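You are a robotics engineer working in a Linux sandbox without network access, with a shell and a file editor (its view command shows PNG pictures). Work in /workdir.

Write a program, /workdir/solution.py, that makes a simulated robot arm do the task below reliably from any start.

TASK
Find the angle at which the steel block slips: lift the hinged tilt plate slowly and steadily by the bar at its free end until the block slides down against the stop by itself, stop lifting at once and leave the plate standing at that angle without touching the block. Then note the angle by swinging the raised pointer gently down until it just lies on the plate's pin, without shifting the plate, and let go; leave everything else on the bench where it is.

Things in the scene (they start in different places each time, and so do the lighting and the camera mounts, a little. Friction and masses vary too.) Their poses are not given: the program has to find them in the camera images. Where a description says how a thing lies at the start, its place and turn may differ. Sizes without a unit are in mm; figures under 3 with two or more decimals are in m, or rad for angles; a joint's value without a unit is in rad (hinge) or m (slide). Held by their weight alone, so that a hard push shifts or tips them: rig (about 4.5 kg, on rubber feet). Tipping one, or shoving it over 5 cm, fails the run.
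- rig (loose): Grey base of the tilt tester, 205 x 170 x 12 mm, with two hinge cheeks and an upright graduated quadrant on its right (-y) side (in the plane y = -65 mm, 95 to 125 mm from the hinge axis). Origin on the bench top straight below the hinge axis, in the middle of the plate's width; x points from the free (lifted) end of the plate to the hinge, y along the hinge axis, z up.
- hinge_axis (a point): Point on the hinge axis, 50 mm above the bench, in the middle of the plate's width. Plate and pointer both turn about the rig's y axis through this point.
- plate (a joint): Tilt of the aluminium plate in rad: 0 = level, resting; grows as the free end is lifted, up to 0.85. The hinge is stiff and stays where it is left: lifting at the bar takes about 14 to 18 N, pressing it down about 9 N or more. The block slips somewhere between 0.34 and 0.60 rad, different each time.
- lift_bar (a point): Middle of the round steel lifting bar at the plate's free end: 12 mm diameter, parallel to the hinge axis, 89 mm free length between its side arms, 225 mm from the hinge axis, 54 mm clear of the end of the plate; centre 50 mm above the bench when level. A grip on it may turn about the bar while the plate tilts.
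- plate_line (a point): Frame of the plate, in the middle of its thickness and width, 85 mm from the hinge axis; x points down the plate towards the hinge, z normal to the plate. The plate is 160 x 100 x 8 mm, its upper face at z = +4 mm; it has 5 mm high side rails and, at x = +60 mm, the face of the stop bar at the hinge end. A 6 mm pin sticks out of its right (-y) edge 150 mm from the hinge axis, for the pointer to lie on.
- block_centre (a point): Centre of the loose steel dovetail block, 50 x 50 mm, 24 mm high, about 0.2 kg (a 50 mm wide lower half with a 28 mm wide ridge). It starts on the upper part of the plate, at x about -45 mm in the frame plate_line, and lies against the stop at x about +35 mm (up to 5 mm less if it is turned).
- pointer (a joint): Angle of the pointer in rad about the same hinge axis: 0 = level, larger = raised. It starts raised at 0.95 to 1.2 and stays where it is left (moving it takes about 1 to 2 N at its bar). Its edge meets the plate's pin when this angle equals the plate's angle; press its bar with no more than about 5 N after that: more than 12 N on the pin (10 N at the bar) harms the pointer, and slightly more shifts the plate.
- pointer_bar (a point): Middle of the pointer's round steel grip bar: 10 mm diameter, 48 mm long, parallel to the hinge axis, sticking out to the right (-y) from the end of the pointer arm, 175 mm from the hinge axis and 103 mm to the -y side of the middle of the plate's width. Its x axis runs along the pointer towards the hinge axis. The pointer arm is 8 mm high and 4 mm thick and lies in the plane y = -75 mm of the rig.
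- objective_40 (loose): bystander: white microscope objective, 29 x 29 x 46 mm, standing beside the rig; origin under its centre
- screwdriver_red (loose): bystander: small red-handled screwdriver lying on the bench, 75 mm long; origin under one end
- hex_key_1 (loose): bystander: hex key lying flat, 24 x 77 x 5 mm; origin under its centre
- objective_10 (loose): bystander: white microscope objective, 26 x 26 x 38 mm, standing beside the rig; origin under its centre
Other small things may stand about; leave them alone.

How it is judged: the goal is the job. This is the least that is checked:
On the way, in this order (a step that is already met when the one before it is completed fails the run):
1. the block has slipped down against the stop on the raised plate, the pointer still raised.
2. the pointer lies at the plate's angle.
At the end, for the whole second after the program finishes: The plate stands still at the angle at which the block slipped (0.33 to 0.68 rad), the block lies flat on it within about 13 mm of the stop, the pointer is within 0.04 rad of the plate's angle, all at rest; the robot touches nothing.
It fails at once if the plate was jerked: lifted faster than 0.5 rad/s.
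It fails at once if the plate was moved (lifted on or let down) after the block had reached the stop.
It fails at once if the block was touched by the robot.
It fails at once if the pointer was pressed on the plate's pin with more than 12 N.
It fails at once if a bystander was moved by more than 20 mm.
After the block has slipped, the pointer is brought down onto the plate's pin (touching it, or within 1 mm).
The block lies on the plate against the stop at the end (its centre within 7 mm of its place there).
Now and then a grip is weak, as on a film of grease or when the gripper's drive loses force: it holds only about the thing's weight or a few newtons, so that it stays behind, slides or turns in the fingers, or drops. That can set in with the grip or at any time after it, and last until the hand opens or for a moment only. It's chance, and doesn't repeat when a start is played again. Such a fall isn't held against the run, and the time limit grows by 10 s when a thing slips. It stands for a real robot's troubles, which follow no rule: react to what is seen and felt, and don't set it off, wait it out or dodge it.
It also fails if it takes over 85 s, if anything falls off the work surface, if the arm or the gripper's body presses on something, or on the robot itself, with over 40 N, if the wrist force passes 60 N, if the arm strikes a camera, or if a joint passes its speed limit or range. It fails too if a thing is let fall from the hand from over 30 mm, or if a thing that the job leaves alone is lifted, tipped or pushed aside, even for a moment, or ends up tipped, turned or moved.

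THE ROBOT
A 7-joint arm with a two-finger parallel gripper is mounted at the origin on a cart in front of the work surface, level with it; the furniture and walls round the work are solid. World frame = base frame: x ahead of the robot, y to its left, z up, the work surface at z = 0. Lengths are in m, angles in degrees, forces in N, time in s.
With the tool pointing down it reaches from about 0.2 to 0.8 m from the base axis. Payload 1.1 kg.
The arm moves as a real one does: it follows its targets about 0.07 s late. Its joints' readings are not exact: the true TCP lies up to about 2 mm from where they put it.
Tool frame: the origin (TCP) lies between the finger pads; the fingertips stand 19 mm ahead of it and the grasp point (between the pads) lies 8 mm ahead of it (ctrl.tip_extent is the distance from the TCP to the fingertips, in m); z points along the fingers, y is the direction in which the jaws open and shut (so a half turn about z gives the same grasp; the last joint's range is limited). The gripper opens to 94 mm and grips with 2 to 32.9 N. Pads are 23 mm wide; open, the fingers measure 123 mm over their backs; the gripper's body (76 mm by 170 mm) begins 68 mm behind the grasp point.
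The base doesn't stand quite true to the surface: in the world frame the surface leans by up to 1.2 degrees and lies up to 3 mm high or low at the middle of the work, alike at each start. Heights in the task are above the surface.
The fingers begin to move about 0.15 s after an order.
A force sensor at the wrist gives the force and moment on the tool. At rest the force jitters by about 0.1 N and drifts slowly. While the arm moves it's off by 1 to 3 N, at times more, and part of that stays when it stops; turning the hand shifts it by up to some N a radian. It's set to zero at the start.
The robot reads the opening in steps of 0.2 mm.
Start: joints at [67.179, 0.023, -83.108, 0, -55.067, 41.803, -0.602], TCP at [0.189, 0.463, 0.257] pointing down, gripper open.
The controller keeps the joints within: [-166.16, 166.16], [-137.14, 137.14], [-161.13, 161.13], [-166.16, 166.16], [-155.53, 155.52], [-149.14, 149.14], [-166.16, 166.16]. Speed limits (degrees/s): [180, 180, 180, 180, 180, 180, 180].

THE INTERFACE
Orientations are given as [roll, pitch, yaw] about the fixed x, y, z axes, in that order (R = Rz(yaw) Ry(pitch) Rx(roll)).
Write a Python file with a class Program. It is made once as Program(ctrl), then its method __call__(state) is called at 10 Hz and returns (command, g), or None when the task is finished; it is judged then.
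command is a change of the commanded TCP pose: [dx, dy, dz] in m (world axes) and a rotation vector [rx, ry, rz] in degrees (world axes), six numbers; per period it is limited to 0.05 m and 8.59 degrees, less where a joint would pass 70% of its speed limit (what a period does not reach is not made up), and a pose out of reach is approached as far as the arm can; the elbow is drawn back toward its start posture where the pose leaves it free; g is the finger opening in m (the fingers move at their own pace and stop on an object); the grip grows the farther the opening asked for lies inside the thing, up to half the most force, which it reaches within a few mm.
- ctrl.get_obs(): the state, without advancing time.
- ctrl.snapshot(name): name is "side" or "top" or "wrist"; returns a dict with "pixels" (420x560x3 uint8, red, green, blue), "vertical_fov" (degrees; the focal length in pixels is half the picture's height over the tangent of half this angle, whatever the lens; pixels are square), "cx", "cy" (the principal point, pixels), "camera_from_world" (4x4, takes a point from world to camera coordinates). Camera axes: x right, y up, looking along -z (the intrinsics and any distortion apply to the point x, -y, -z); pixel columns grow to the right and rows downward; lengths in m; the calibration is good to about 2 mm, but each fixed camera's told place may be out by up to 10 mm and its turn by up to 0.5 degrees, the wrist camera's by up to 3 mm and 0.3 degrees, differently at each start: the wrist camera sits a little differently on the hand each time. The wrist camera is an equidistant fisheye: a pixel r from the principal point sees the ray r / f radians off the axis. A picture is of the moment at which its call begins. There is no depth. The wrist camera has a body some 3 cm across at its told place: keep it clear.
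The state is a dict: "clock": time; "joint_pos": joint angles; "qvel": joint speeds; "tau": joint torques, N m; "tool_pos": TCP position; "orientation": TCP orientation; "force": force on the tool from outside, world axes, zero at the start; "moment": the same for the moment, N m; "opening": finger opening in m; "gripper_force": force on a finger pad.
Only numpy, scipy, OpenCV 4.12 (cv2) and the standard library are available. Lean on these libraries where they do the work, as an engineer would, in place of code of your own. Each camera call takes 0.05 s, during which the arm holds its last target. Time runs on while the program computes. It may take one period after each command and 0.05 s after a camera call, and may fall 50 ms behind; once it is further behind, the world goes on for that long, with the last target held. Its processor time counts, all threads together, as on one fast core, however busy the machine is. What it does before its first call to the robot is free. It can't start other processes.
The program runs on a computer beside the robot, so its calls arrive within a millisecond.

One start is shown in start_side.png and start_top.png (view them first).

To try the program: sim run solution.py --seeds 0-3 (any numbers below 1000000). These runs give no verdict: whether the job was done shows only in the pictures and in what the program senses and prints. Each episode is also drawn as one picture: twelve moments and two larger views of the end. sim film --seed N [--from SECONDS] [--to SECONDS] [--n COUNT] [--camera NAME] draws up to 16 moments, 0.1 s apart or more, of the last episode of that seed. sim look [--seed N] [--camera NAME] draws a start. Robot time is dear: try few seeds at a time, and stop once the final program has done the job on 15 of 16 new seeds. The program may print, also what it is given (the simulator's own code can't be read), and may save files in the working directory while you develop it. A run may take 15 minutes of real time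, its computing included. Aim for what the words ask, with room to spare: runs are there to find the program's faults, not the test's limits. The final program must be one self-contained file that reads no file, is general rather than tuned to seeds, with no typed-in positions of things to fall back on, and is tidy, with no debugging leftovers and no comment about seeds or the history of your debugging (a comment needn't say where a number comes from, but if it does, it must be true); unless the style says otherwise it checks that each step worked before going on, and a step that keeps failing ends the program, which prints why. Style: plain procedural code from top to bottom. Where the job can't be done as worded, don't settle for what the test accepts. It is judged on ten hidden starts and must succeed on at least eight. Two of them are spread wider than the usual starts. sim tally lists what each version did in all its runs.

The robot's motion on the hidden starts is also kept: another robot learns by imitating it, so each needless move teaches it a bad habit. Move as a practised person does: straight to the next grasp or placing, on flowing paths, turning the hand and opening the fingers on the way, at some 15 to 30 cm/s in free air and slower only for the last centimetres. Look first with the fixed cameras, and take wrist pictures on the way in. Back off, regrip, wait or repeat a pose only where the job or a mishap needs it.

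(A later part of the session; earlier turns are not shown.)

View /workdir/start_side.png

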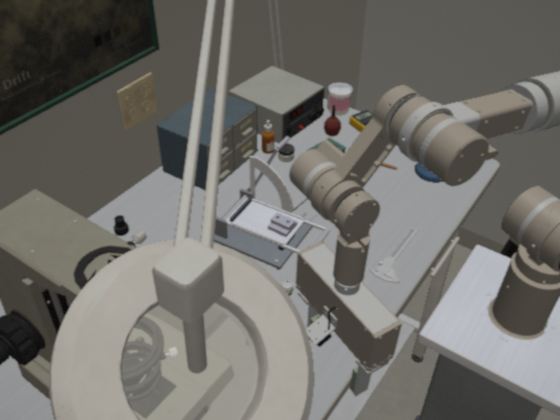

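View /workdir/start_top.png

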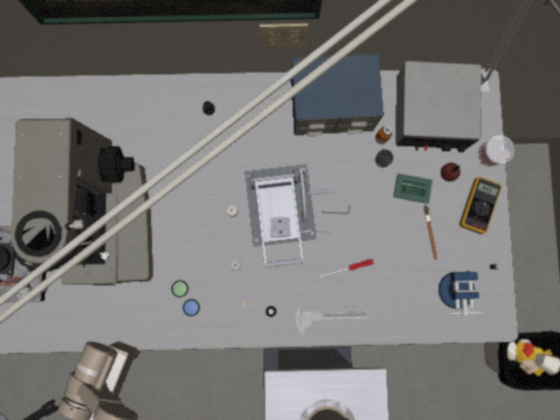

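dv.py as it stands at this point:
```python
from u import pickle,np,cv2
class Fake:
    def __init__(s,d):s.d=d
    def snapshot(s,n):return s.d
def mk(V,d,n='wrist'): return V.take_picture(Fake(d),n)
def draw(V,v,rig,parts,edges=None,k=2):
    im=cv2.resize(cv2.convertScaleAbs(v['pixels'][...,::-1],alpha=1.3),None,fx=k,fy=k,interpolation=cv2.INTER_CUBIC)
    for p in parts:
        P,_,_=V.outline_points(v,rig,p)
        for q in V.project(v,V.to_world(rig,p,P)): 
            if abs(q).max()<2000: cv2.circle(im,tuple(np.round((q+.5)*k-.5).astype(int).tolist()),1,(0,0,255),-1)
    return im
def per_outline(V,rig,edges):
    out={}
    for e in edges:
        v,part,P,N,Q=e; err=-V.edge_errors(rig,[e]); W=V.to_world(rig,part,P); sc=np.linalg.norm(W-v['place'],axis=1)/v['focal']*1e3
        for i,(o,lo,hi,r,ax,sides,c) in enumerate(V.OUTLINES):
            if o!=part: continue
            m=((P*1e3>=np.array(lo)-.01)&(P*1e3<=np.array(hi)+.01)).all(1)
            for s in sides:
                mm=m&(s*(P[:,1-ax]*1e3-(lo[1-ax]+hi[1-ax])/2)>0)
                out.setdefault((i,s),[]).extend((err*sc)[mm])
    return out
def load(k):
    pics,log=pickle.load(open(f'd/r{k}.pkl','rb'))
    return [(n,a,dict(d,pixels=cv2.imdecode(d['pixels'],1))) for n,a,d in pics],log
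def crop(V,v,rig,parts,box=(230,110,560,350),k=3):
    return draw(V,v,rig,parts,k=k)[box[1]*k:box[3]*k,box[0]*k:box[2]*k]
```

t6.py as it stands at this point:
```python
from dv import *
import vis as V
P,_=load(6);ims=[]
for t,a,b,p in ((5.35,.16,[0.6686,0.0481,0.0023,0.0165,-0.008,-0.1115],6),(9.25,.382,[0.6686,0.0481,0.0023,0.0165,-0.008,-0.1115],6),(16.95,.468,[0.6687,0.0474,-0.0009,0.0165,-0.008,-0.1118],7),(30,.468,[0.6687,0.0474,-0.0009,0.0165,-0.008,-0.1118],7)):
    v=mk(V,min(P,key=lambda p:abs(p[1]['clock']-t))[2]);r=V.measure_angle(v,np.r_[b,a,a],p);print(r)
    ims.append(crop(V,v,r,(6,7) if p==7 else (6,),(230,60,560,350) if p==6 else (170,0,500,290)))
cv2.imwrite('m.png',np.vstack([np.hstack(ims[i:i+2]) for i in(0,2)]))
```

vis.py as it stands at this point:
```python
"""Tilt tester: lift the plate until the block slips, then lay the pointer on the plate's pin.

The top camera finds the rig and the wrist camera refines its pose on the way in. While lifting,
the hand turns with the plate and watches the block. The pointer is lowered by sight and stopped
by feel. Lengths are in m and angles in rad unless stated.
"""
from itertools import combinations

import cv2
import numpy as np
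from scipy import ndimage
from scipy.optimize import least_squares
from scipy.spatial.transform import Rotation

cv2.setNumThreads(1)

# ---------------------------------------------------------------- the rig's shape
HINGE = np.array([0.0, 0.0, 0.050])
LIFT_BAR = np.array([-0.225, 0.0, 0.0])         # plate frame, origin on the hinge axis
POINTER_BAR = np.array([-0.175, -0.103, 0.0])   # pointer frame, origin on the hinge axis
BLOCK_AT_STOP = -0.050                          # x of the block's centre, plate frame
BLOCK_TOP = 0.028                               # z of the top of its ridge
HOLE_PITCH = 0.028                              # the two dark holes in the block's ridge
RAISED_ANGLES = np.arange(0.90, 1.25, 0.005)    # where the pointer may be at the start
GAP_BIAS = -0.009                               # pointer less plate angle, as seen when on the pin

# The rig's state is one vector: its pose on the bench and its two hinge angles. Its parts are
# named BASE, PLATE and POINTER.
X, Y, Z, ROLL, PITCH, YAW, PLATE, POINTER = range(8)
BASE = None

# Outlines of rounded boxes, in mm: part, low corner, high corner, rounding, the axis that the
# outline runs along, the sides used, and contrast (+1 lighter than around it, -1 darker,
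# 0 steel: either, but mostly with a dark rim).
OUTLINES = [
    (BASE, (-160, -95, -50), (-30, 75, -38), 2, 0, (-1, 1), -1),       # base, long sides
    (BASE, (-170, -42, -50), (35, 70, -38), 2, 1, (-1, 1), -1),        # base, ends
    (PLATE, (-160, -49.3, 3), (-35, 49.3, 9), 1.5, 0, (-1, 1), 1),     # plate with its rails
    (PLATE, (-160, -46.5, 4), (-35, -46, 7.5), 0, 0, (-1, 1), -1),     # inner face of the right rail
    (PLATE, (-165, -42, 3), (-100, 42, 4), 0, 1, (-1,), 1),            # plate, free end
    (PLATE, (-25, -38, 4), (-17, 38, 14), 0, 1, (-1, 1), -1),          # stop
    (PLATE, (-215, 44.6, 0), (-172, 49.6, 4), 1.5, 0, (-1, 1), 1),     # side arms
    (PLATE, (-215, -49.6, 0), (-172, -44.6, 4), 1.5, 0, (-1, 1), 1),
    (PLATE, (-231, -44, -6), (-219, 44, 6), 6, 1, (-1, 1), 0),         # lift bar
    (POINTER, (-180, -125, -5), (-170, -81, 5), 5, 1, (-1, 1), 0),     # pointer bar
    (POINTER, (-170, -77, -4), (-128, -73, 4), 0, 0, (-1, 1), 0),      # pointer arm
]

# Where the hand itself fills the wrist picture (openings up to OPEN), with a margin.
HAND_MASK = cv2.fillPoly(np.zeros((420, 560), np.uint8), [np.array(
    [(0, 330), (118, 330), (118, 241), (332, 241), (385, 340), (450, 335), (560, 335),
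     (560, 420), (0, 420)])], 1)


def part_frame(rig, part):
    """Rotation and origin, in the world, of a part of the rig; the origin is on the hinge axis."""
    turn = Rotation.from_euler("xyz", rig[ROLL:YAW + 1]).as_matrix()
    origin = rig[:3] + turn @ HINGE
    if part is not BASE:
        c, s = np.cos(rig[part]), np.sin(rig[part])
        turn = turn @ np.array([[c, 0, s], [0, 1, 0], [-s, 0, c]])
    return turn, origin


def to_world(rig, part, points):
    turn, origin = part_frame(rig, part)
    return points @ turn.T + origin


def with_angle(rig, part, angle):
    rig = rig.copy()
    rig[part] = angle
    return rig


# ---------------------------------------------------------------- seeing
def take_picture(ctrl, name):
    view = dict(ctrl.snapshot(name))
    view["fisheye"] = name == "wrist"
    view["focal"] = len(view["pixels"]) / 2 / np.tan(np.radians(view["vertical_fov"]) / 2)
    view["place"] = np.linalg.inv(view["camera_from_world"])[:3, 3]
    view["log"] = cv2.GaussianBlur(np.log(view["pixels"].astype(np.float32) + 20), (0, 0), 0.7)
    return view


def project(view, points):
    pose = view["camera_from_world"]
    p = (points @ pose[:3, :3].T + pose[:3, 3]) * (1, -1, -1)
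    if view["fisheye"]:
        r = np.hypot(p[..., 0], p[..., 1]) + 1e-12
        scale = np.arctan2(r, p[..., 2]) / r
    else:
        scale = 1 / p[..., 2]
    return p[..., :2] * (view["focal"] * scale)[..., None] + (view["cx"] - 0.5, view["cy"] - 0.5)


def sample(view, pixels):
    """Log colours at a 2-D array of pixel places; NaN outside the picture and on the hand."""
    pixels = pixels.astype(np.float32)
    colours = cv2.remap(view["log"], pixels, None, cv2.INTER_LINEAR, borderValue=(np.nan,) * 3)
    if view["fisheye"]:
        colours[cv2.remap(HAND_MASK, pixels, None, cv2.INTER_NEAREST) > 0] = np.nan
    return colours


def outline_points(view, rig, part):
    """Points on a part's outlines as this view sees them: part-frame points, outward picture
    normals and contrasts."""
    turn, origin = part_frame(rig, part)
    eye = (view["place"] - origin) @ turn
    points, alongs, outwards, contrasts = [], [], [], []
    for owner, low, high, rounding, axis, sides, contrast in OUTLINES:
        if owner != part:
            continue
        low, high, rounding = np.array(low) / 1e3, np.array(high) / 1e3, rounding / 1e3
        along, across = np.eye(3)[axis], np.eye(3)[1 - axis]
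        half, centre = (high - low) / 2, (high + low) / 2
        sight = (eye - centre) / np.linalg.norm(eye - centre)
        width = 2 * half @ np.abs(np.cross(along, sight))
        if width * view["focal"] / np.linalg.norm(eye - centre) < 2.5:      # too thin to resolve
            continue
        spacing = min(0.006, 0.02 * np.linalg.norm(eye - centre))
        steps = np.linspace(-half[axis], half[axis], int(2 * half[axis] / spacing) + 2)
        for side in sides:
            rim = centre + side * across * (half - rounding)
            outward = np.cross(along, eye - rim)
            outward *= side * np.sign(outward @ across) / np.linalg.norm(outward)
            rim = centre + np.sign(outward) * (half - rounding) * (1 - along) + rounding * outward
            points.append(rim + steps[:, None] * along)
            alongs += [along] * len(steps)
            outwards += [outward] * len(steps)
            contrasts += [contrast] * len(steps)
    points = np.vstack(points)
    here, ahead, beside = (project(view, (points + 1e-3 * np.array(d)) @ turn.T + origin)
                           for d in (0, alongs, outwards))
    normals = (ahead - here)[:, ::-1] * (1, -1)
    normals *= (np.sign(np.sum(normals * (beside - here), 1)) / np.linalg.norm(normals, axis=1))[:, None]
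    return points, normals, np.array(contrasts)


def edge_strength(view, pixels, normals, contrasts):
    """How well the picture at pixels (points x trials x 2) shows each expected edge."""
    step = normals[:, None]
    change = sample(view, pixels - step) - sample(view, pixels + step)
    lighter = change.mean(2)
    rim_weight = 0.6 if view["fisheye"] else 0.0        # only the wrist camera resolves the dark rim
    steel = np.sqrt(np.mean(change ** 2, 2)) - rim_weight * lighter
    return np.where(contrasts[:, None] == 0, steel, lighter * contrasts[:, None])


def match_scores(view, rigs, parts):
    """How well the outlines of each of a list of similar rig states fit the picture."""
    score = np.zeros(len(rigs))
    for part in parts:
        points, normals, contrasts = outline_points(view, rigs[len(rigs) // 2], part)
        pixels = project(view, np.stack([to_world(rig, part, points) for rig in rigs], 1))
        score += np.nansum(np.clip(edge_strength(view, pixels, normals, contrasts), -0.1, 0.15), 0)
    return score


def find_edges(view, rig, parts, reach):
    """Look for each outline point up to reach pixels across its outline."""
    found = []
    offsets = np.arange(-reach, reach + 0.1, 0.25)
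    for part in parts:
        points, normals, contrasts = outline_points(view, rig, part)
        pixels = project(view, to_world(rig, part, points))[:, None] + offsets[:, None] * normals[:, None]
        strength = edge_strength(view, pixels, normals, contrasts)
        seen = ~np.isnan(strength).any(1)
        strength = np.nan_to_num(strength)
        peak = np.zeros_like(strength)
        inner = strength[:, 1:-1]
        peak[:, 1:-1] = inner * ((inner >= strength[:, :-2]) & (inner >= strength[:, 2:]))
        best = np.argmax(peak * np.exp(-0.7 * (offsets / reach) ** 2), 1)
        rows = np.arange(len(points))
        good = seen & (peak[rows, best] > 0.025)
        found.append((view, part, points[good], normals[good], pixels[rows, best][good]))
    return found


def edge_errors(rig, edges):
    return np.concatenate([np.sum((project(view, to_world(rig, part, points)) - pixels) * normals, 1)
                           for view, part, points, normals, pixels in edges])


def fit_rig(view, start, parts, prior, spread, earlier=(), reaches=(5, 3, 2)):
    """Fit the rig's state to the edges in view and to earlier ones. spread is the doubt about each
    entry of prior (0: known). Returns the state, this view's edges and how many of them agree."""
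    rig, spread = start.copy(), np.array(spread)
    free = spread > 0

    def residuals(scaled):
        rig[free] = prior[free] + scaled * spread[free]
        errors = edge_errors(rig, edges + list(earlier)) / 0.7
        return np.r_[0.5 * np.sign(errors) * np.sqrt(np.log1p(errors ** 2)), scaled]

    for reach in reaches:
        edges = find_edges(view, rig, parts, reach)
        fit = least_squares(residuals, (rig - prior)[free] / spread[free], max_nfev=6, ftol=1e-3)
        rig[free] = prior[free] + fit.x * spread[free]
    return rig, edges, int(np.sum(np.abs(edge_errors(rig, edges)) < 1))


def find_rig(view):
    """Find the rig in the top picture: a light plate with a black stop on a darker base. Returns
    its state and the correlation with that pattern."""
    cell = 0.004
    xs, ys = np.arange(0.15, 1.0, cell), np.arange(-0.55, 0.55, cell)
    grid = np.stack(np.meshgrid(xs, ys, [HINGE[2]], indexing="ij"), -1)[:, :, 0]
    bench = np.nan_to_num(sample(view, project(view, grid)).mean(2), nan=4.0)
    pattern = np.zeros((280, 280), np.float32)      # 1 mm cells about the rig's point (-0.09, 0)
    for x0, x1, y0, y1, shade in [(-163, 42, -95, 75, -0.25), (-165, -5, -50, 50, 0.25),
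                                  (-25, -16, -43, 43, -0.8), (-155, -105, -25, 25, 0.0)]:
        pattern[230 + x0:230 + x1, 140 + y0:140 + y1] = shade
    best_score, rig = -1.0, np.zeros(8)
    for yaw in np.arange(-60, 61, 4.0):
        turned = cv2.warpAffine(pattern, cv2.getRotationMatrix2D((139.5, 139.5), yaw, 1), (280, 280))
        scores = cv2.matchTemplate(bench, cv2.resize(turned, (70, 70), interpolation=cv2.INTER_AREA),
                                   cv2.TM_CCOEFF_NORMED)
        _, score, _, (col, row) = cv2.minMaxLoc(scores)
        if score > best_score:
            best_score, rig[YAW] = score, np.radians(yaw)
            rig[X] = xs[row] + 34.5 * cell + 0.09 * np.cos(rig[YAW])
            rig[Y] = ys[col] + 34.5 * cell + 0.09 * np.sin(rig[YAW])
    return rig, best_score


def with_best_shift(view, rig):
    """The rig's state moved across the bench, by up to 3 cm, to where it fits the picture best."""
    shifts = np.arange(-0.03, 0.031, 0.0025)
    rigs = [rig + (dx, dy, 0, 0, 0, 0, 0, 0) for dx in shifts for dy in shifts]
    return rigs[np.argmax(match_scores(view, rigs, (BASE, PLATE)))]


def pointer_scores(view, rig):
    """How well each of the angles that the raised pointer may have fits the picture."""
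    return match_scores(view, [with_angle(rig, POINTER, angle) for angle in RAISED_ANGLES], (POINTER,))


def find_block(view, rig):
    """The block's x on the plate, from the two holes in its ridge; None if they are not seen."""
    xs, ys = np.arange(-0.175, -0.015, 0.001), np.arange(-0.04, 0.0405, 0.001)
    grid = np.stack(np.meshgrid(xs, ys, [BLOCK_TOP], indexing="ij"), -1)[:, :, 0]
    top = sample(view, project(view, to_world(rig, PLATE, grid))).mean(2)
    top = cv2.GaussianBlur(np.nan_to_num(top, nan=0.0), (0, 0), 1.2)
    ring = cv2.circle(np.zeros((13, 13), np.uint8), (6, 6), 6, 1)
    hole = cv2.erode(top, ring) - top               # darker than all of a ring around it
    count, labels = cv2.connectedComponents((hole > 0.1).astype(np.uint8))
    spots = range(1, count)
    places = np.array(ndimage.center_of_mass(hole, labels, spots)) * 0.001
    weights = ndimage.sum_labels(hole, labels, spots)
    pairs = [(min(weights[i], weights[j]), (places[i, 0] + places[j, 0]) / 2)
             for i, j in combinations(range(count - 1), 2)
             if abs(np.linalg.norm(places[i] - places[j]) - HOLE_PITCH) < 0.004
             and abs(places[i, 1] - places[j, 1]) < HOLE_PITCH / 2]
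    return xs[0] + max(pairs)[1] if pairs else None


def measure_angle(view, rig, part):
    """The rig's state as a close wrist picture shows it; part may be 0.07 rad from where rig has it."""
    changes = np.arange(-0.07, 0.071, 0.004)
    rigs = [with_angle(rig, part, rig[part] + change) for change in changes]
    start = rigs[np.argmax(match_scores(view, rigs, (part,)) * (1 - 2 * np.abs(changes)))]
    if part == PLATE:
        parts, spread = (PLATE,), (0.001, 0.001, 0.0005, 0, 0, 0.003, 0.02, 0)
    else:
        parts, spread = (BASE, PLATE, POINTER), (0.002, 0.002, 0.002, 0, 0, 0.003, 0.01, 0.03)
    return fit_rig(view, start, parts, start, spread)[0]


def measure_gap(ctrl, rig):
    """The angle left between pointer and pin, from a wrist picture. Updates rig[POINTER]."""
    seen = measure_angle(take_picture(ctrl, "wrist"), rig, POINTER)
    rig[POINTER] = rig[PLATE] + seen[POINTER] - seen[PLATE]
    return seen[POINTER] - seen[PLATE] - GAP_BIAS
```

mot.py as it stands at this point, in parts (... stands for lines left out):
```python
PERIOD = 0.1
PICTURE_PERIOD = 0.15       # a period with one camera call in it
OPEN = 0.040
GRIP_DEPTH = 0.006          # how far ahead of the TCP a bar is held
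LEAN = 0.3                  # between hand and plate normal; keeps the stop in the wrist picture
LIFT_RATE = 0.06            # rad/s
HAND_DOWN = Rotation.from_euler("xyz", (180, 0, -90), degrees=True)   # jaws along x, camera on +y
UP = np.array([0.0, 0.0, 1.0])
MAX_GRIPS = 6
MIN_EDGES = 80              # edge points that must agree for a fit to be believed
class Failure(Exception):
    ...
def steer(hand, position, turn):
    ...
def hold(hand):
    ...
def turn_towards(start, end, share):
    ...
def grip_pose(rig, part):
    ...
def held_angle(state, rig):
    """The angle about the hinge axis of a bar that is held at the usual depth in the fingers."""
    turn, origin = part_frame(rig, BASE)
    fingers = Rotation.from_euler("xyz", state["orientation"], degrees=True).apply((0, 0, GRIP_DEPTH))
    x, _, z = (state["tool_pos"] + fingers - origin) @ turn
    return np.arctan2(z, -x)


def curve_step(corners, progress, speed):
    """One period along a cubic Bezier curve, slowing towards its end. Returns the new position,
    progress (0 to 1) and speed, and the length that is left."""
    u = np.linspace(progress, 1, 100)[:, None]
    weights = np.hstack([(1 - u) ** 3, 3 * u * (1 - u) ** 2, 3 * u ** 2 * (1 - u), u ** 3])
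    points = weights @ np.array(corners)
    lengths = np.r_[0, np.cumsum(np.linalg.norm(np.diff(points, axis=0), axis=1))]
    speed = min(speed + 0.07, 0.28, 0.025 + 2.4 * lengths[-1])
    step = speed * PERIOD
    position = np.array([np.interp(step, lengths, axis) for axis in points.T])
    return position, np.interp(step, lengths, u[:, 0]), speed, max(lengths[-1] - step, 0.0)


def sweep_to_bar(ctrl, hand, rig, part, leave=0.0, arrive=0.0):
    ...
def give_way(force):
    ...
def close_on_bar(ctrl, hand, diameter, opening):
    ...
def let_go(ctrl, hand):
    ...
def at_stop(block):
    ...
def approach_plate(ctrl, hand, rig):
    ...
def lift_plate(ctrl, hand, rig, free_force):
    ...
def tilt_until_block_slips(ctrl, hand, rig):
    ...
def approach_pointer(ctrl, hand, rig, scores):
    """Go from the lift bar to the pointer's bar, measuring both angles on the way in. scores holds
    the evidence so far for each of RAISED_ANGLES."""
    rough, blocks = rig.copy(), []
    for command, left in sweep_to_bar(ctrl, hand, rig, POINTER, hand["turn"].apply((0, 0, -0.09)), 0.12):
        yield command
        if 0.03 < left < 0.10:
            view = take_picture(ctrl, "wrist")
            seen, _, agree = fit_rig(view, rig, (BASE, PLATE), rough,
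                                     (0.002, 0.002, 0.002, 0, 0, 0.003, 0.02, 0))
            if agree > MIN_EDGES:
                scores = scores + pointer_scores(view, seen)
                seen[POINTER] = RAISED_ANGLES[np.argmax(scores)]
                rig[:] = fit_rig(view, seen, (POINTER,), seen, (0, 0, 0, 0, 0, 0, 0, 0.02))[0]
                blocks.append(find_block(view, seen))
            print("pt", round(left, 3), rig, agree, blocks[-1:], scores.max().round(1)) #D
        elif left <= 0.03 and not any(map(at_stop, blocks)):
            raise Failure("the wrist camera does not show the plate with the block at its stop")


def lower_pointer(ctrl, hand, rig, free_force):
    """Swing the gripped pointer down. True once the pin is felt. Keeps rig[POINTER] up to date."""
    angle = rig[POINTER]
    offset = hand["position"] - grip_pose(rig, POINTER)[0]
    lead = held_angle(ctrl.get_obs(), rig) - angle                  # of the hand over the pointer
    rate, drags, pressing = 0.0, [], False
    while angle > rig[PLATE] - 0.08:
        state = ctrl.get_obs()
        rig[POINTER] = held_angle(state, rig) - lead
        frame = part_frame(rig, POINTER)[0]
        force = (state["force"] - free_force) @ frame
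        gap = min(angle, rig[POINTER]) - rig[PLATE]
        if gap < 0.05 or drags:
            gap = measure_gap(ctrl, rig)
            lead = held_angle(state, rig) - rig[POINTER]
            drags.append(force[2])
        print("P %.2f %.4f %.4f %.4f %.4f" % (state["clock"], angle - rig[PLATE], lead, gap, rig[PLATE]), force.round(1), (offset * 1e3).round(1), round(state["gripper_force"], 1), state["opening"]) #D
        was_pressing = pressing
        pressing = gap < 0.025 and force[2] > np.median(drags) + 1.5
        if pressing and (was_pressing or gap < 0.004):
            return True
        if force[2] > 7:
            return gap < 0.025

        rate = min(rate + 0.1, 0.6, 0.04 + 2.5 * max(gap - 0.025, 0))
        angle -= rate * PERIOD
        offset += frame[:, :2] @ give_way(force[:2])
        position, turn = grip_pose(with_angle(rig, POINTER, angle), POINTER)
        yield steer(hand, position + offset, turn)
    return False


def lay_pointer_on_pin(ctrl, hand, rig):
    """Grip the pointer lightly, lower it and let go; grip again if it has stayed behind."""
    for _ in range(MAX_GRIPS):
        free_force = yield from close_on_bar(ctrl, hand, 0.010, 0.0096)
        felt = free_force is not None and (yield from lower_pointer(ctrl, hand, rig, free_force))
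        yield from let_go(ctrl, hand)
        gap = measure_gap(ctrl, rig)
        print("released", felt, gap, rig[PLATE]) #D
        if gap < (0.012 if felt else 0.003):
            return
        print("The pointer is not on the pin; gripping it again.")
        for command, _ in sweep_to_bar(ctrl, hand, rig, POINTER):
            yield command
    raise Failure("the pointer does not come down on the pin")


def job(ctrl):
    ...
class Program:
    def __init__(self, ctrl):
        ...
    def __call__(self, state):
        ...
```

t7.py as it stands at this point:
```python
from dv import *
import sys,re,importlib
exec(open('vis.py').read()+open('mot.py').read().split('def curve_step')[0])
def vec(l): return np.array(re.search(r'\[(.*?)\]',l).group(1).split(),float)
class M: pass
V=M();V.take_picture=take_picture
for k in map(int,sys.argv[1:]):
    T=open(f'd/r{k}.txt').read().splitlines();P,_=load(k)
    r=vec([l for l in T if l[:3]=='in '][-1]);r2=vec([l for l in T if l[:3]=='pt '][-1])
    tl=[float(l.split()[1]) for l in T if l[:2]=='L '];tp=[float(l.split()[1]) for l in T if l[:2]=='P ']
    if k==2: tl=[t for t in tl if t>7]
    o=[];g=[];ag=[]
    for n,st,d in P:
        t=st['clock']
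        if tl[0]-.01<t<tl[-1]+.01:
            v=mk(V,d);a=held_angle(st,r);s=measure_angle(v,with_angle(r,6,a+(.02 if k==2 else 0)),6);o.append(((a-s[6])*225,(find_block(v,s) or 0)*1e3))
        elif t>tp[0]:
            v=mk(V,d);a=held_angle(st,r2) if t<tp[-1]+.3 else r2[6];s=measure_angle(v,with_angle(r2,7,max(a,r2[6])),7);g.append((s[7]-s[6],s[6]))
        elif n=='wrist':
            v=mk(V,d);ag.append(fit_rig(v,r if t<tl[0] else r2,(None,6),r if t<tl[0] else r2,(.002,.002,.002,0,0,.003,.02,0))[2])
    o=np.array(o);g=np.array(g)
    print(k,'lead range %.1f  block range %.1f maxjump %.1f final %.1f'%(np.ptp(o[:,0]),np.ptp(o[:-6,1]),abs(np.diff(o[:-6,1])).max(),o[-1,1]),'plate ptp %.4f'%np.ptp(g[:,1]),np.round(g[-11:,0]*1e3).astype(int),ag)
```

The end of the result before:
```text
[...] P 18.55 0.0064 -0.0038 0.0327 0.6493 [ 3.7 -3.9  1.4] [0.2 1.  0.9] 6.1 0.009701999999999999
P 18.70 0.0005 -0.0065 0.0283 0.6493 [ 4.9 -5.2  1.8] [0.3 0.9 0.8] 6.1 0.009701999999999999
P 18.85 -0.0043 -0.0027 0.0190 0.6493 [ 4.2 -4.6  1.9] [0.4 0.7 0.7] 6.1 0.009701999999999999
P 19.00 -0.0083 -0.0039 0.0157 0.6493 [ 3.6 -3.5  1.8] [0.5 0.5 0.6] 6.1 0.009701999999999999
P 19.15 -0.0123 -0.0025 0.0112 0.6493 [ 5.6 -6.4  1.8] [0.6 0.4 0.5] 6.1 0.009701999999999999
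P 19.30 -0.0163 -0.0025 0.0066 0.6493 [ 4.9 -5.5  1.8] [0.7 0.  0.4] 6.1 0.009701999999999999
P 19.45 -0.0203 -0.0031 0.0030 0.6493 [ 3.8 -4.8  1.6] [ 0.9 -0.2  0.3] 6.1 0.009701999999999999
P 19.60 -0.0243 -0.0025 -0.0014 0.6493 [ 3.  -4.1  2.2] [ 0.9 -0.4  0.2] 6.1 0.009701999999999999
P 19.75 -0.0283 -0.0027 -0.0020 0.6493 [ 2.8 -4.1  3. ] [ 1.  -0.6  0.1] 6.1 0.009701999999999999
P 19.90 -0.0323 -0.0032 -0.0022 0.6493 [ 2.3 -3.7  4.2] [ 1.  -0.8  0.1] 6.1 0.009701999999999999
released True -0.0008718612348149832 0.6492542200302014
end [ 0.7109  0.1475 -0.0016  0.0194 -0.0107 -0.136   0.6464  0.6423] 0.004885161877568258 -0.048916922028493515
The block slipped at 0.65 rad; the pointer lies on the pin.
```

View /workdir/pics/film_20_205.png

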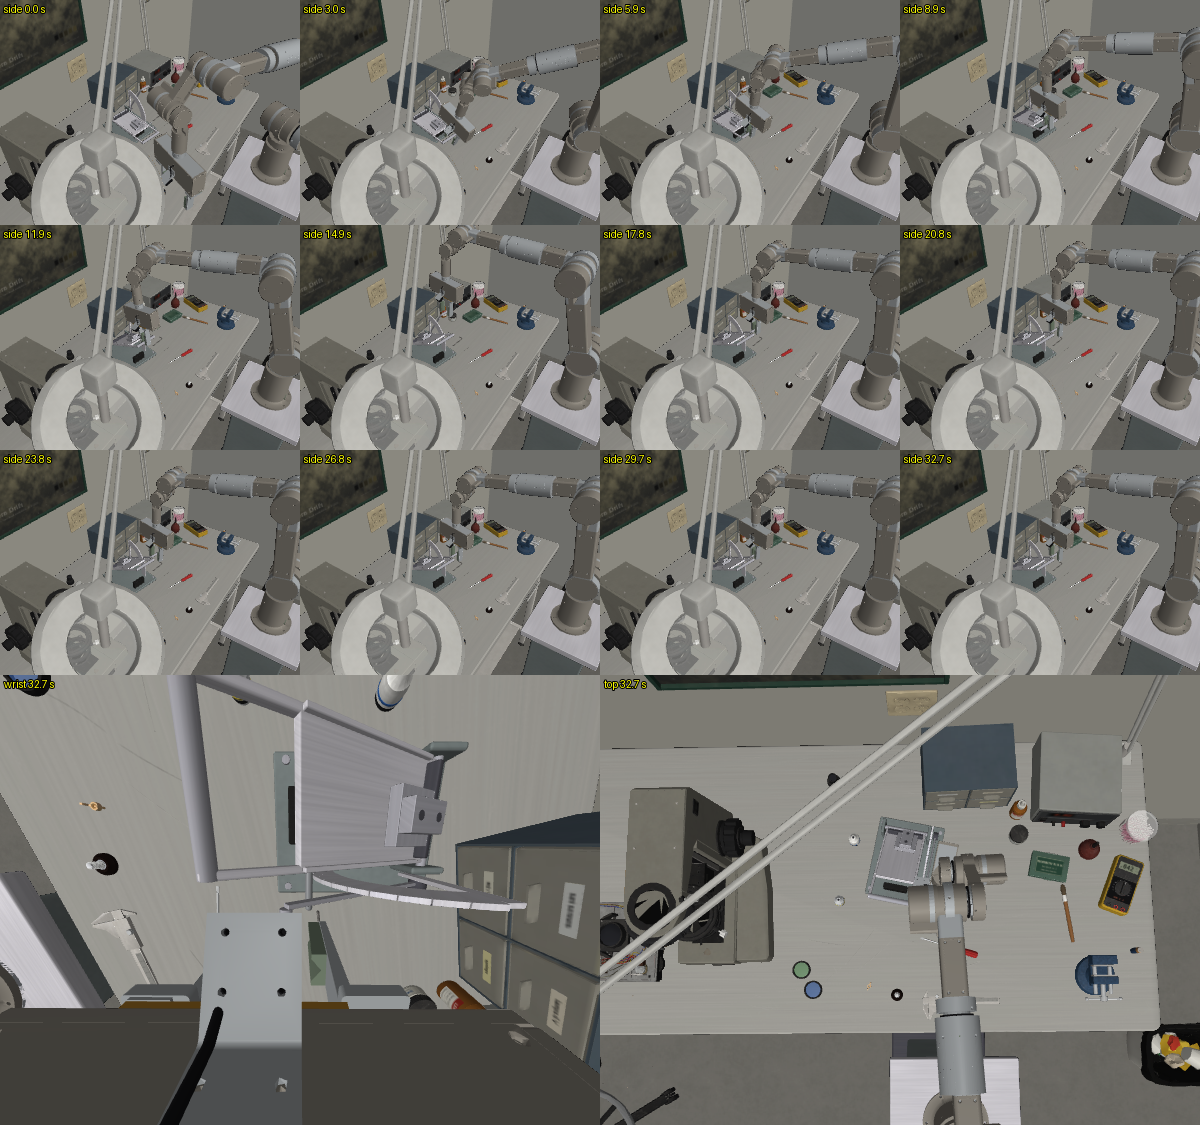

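```bash
cd /workdir; cat > t6.py <<'E'
from dv import *
import vis as V
P,_=load(9);ims=[]
b=np.array([ 0.7154,0.1111,0.0005,0.0182,-0.011,-0.2081,0.542,1.05])
idx=[i for i,p in enumerate(P) if 13.1<p[1]['clock']<15.7]
for i,ph in ((idx[1],1.05),(idx[3],1.05),(idx[3]+7,.535),(idx[3]+8,.535)):
    v=mk(V,P[i][2]);r=V.with_angle(b,7,ph);r,e,n=V.fit_rig(v,r,(None,6,7),r,(.002,.002,.002,0,0,.003,.002,.03));print(r,n,{k:(len(x),round(float(np.median(x)),1)) for k,x in per_outline(V,r,e).items() if len(x)})
    ims.append(crop(V,v,r,(None,6,7),(130,0,460,290)))
cv2.imwrite('m.png',np.vstack([np.hstack(ims[i:i+2]) for i in(0,2)]))
E
python3 t6.py
```

View /workdir/m.png

```text
[ 0.7154  0.1112  0.0002  0.0182 -0.011  -0.2085  0.542   1.0517] 197 {(0, -1): (15, 1.0), (0, 1): (23, -0.0), (1, -1): (19, 0.4), (1, 1): (20, -0.4), (2, -1): (22, -0.2), (2, 1): (22, -0.0), (5, -1): (6, -0.5), (5, 1): (11, 0.5), (6, -1): (9, -1.2), (6, 1): (5, -0.5), (7, -1): (9, -0.6), (7, 1): (9, -0.9), (8, -1): (16, -0.2), (8, 1): (18, -0.1), (9, -1): (1, -0.3), (10, -1): (10, -0.6), (10, 1): (10, -0.4)}
[ 0.7152  0.1117 -0.0001  0.0182 -0.011  -0.21    0.5422  1.0473] 163 {(0, -1): (19, 1.8), (0, 1): (16, -0.5), (1, -1): (4, -2.1), (1, 1): (20, -0.3), (2, -1): (24, -0.2), (2, 1): (12, -0.3), (4, -1): (5, 1.4), (5, -1): (7, -0.0), (5, 1): (12, 0.3), (6, -1): (10, -0.8), (7, -1): (10, -0.4), (7, 1): (10, -1.2), (8, -1): (19, -0.2), (8, 1): (19, -0.0), (9, -1): (1, -0.9), (9, 1): (3, -0.0), (10, -1): (11, -0.4), (10, 1): (11, -0.4)}
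[ 0.7145  0.1123 -0.0008  0.0182 -0.011  -0.2071  0.5424  0.5343] 183 {(0, -1): (15, 1.1), (1, -1): (21, 0.3), (1, 1): (13, -0.8), (2, -1): (35, -0.2), (2, 1): (3, 0.5), (4, -1): (6, -0.2), (5, -1): (8, -1.1), (5, 1): (1, 1.5), (7, -1): (18, -0.2), (7, 1): (18, -0.2), (8, -1): (25, -0.1), (8, 1): (25, 0.0), (9, -1): (1, -0.1), (9, 1): (1, -0.4), (10, -1): (15, -0.1), (10, 1): (15, -0.3)}
[ 0.7145  0.1123 -0.0008  0.0182 -0.011  -0.207   0.5421  0.5362] 194 {(0, -1): (16, 1.5), (1, -1): (21, 0.3), (1, 1): (13, -0.2), (2, -1): (36, -0.2), (2, 1): (3, 0.4), (4, -1): (6, -0.0), (5, -1): (7, -1.2), (5, 1): (1, 0.3), (7, -1): (18, -0.2), (7, 1): (18, -0.2), (8, -1): (25, -0.1), (8, 1): (25, 0.0), (9, 1): (1, -0.2), (10, -1): (15, -0.2), (10, 1): (15, -0.3)}
```

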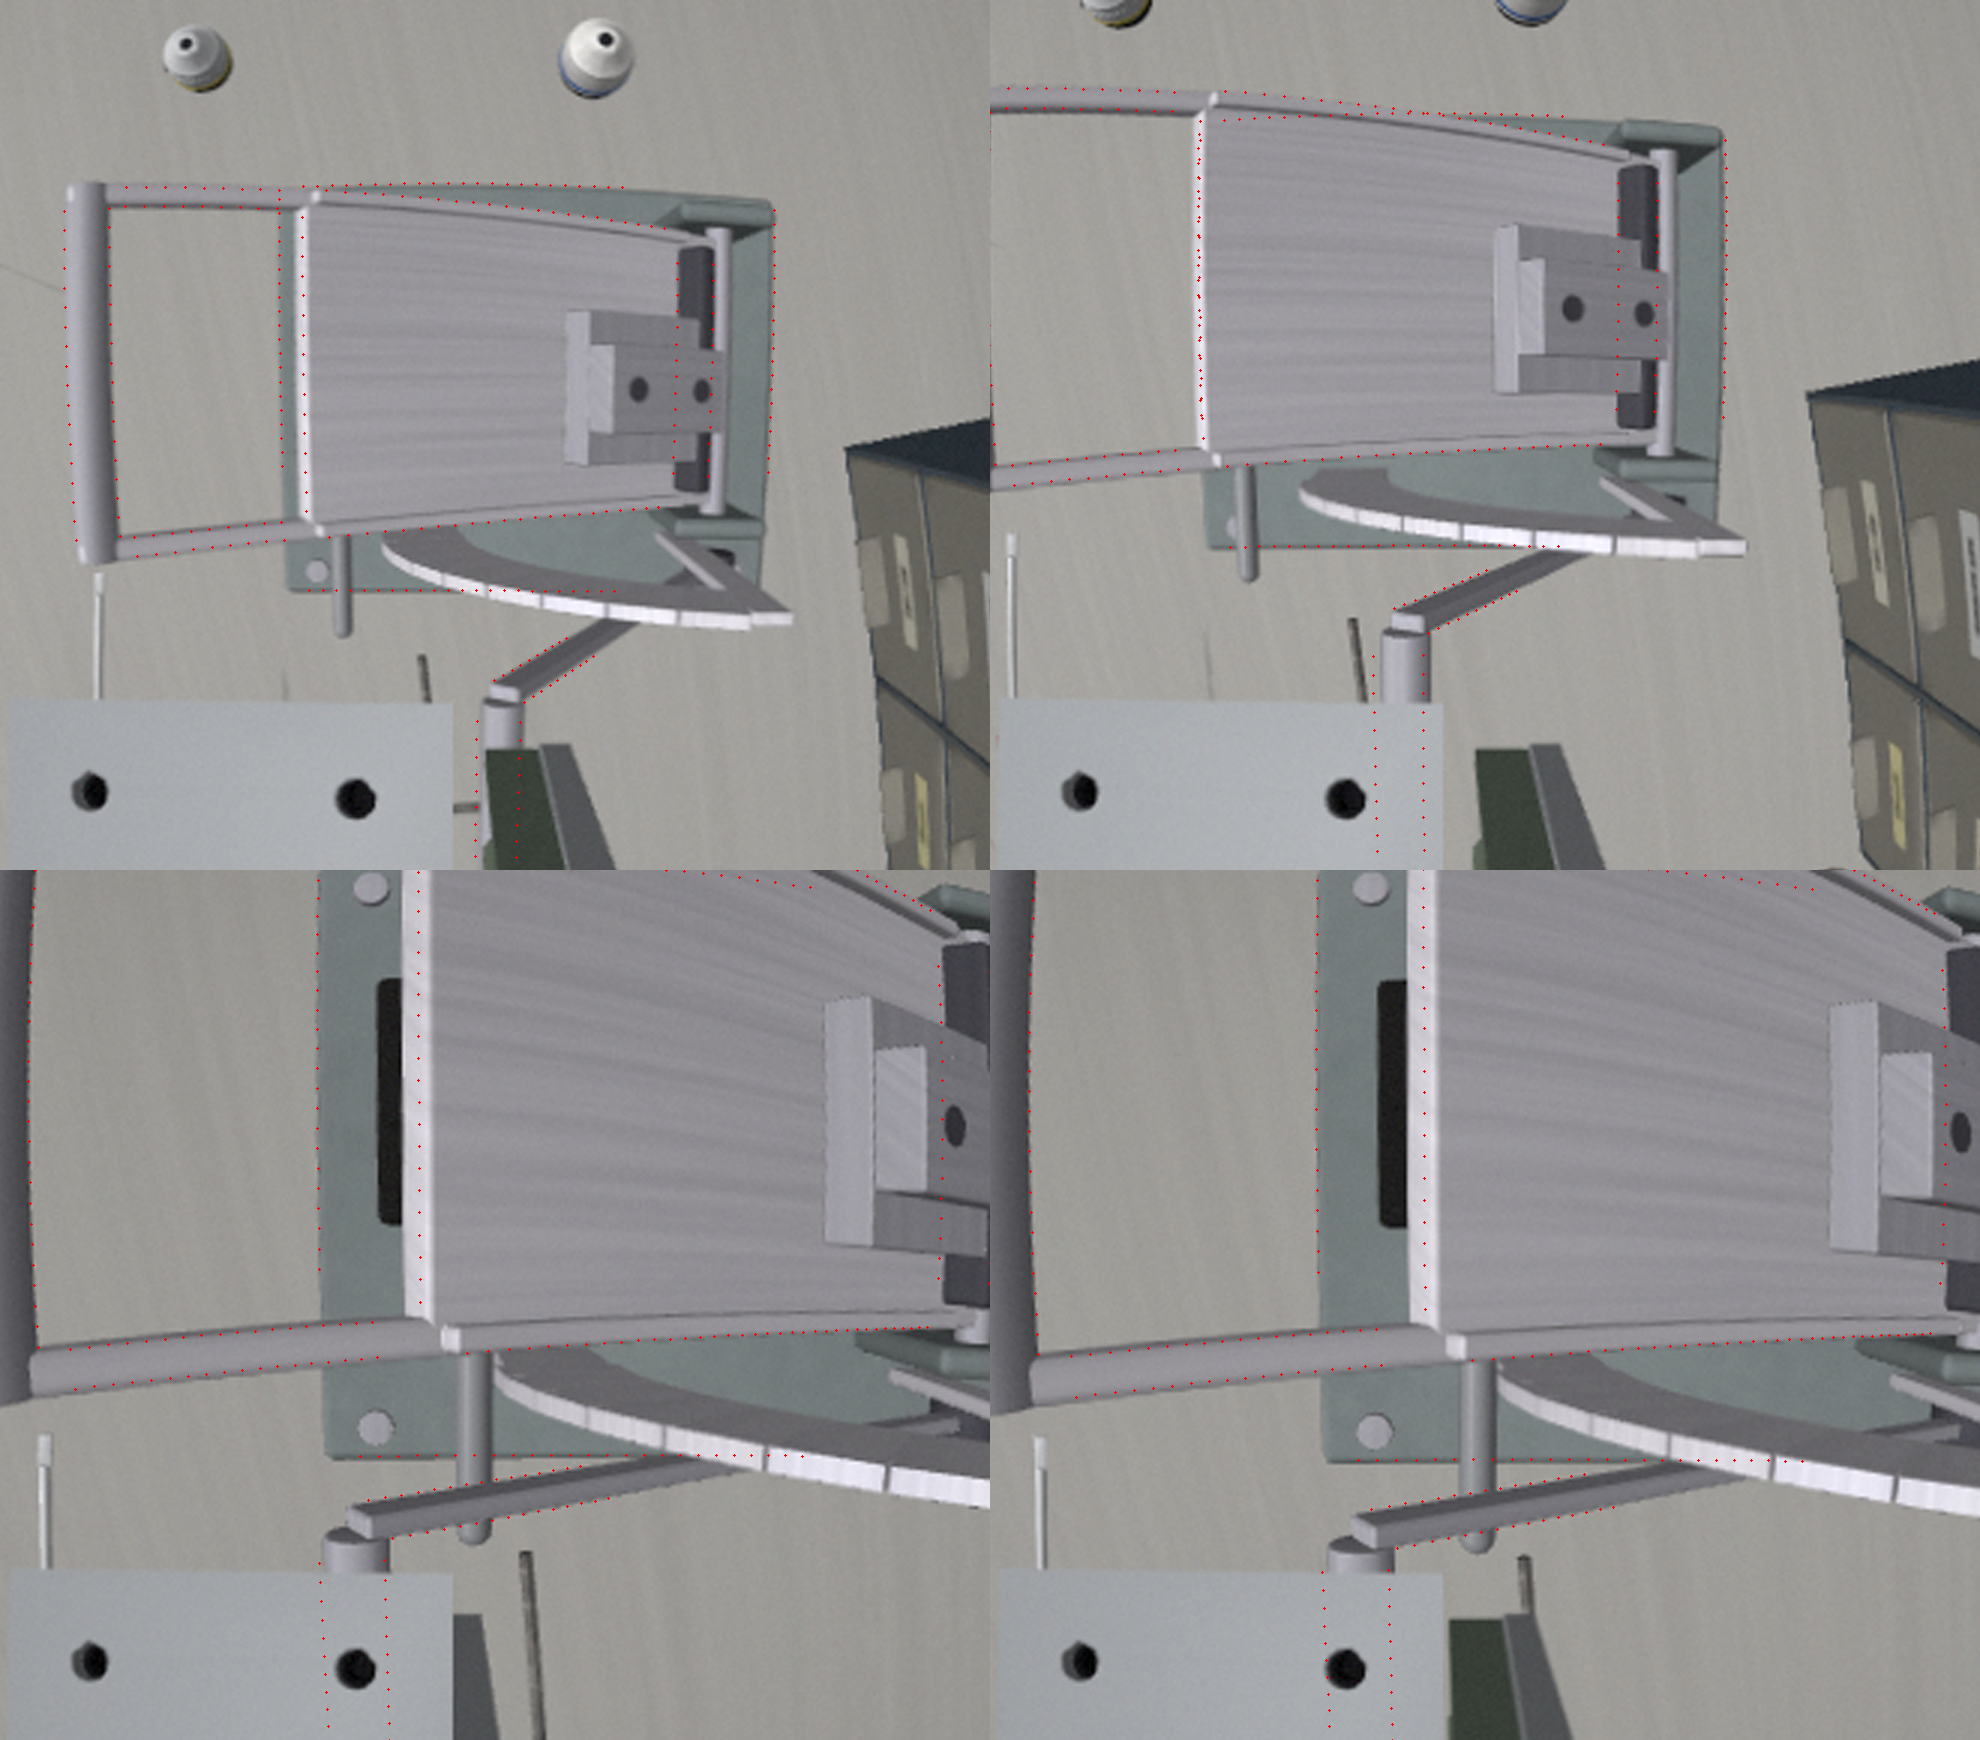

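```bash
cd /workdir; python3 - <<'E'
s=open('vis.py').read()
s=s.replace("(0.002, 0.002, 0.002, 0, 0, 0.003, 0.01, 0.03)","(0.002, 0.002, 0.002, 0, 0, 0.003, 0.003, 0.03)")
open('vis.py','w').write(s)
s=open('mot.py').read()
s=s.replace("(0.002, 0.002, 0.002, 0, 0, 0.003, 0.02, 0)","(0.002, 0.002, 0.002, 0, 0, 0.003, 0, 0)")
s=s.replace("measuring both angles on the way in. scores holds\n    the evidence so far","measuring its angle on the way in. scores holds\n    the evidence so far")
s=s.replace("gap < (0.012 if felt else 0.003)","gap < (0.04 if felt else 0.003)").replace("pressing = gap < 0.025","pressing = gap < 0.03").replace("return gap < 0.025","return gap < 0.04")
open('mot.py','w').write(s)
E
cat > t8.py <<'E'
from dv import *
import sys,re
src=open('vis.py').read()
if sys.argv[1]=='b': src=src.replace("1.5, 0, (-1, 1), 1),   # side","1.5, 0, (-1, 1), 0),   # side").replace("-44.6, 4), 1.5, 0, (-1, 1), 1)","-44.6, 4), 1.5, 0, (-1, 1), 0)").replace("49.6, 4), 1.5, 0, (-1, 1), 1)","49.6, 4), 1.5, 0, (-1, 1), 0)")
exec(src+open('mot.py').read().split('def curve_step')[0])
def vec(l): return np.array(re.search(r'\[(.*?)\]',l).group(1).split(),float)
class M: pass
V=M();V.take_picture=take_picture
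for k in map(int,sys.argv[2:]):
    T=open(f'd/r{k}.txt').read().splitlines();P,_=load(k)
    r=vec([l for l in T if l[:3]=='in '][-1]);ph=vec([l for l in T if l[:3]=='pt '][-1])[7]
    tl=[float(l.split()[1]) for l in T if l[:2]=='L '];tp=[float(l.split()[1]) for l in T if l[:2]=='P ']
    if k==9: tp=[t for t in tp if t<18.1]
    o=[];g=[];ag=[];lead=0;rough=None;sc=0;bl=[]
    for n,st,d in P:
        t=st['clock']
        if t<tl[0]-.01 or n!='wrist':continue
        v=mk(V,d)
        if t<tl[-1]+.01:
            a=held_angle(st,r);s=measure_angle(v,with_angle(r,6,a-lead),6);lead=a-s[6];r[6]=s[6];o.append((lead*225,(find_block(v,s) or 0)*1e3))
        elif t<tp[0]-.5:
            if rough is None: rough=r.copy()
            s,_,a=fit_rig(v,r,(None,6),rough,(.002,.002,.002,0,0,.003,0,0));sc=sc+pointer_scores(v,s);s[7]=RAISED_ANGLES[sc.argmax()];r=fit_rig(v,s,(7,),s,(0,)*7+(.02,))[0];ag.append(a);bl.append(round((find_block(v,s) or 0)*1e3))
            dph=r[7]-ph
        elif t<tp[-1]+(.5 if k==9 else 5):
            a=held_angle(st,r) if t<tp[-1]+.3 else r[6];s=measure_angle(v,with_angle(r,7,max(a,r[6]-.01)),7);g.append((s[7]-s[6],s[6]-r[6]))
    o=np.array(o);g=np.array(g)
    print(k,'blk rng %.1f jump %.1f fin %.1f'%(np.ptp(o[:-6,1]),abs(np.diff(o[:-6,1])).max(),o[-1,1]),'th %.3f dph %.3f'%(r[6],dph),'dplate %.4f %.4f'%(g[:,1].min(),g[:,1].max()),np.round(g[-9:,0]*1e3).astype(int),ag,bl)
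E
python3 t8.py a 1 3 4 5 6 7 8 9 10 > a.txt & python3 t8.py b 1 3 4 5 6 7 8 9 10 > b.txt; wait; cat a.txt; echo; cat b.txt
```

```text
1 blk rng 0.4 jump 0.3 fin -51.5 th 0.532 dph -0.003 dplate 0.0031 0.0045 [32 26 21 14  8  2 -4 -7 -2] [207, 207, 205, 196] [-50, -50, -50, -50]
3 blk rng 0.5 jump 0.3 fin -51.4 th 0.538 dph -0.008 dplate 0.0024 0.0041 [  9   4  -1  -3  -6 -11 -11 -12  -6] [182, 187, 178] [-50, -50, -50]
4 blk rng 0.7 jump 0.4 fin -51.7 th 0.478 dph -0.016 dplate 0.0022 0.0054 [  5  -2  -5 -11 -12 -12 -13 -10  -8] [187, 174, 185, 159] [-50, -50, -49, -50]
5 blk rng 0.3 jump 0.1 fin -50.9 th 0.534 dph -0.002 dplate 0.0022 0.0040 [ 12  10   3  -3  -6  -9 -11  -8  -3] [196, 178, 183] [-50, -50, -50]
6 blk rng 0.6 jump 0.5 fin -51.5 th 0.457 dph -0.005 dplate 0.0018 0.0043 [  4   4   4   0  -4  -9 -10 -11  -7] [182, 184, 164] [-50, -50, -50]
7 blk rng 0.8 jump 0.6 fin -51.5 th 0.535 dph -0.003 dplate 0.0018 0.0035 [ 11   7   3  -3  -7  -9 -11 -12  -5] [192, 203, 177, 185] [-50, -50, -50, -50]
8 blk rng 0.7 jump 0.6 fin -51.1 th 0.521 dph -0.003 dplate 0.0022 0.0035 [ 16  11   6   1  -5  -8  -9 -10  -4] [183, 203, 207, 187] [-50, -50, -50, -50]
9 blk rng 0.2 jump 0.2 fin -50.0 th 0.536 dph 0.009 dplate 0.0005 0.0018 [27 13  3 -5 -8 -7 -7 -4] [182, 179, 158, 133] [-49, -50, -49, -50]
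10 blk rng 0.7 jump 0.2 fin -51.7 th 0.631 dph -0.008 dplate 0.0028 0.0047 [  8   3  -1  -5  -7  -9 -10  -9  -4] [161, 180, 182, 174] [-50, -50, -50, -50]

1 blk rng 0.3 jump 0.3 fin -51.6 th 0.533 dph -0.002 dplate 0.0026 0.0044 [36 30 24 17 12  6  0 -4  0] [203, 198, 189, 178] [-50, -50, -50, -50]
3 blk rng 0.6 jump 0.4 fin -51.4 th 0.539 dph -0.008 dplate 0.0023 0.0040 [  9   4  -1  -3  -7 -10 -11 -12  -6] [182, 184, 172] [-50, -50, -50]
4 blk rng 0.7 jump 0.4 fin -51.7 th 0.478 dph -0.013 dplate 0.0024 0.0054 [  5   0  -4 -10 -12 -11 -14 -10  -6] [185, 190, 190, 170] [-50, -49, -49, -50]
5 blk rng 0.2 jump 0.1 fin -50.4 th 0.533 dph -0.008 dplate 0.0021 0.0041 [ 10   5  -2  -4  -9 -13 -13 -11  -1] [188, 181, 178] [-50, -50, -50]
6 blk rng 0.7 jump 0.6 fin -51.4 th 0.457 dph -0.005 dplate 0.0017 0.0043 [  5   4   5   0  -3  -8  -8 -11  -6] [192, 185, 175] [-50, -50, -50]
7 blk rng 0.9 jump 0.6 fin -51.4 th 0.534 dph -0.002 dplate 0.0018 0.0036 [ 11   7   3  -3  -6  -9 -11 -12  -5] [194, 187, 178, 181] [-50, -50, -50, -50]
8 blk rng 0.8 jump 0.6 fin -50.9 th 0.520 dph -0.003 dplate 0.0024 0.0037 [16 12  7  2 -4 -8 -8 -9 -4] [190, 198, 185, 176] [-50, -50, -50, -50]
9 blk rng 0.7 jump 0.2 fin -49.6 th 0.534 dph -0.004 dplate 0.0006 0.0019 [ 24  10   1  -5 -10  -9 -11  -9] [176, 177, 154, 143] [-49, -49, -49, -50]
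10 blk rng 0.7 jump 0.2 fin -51.8 th 0.631 dph -0.007 dplate 0.0027 0.0046 [  7   3   0  -4  -7 -10 -10  -9  -5] [160, 179, 193, 173] [-49, -50, -50, -50]
```

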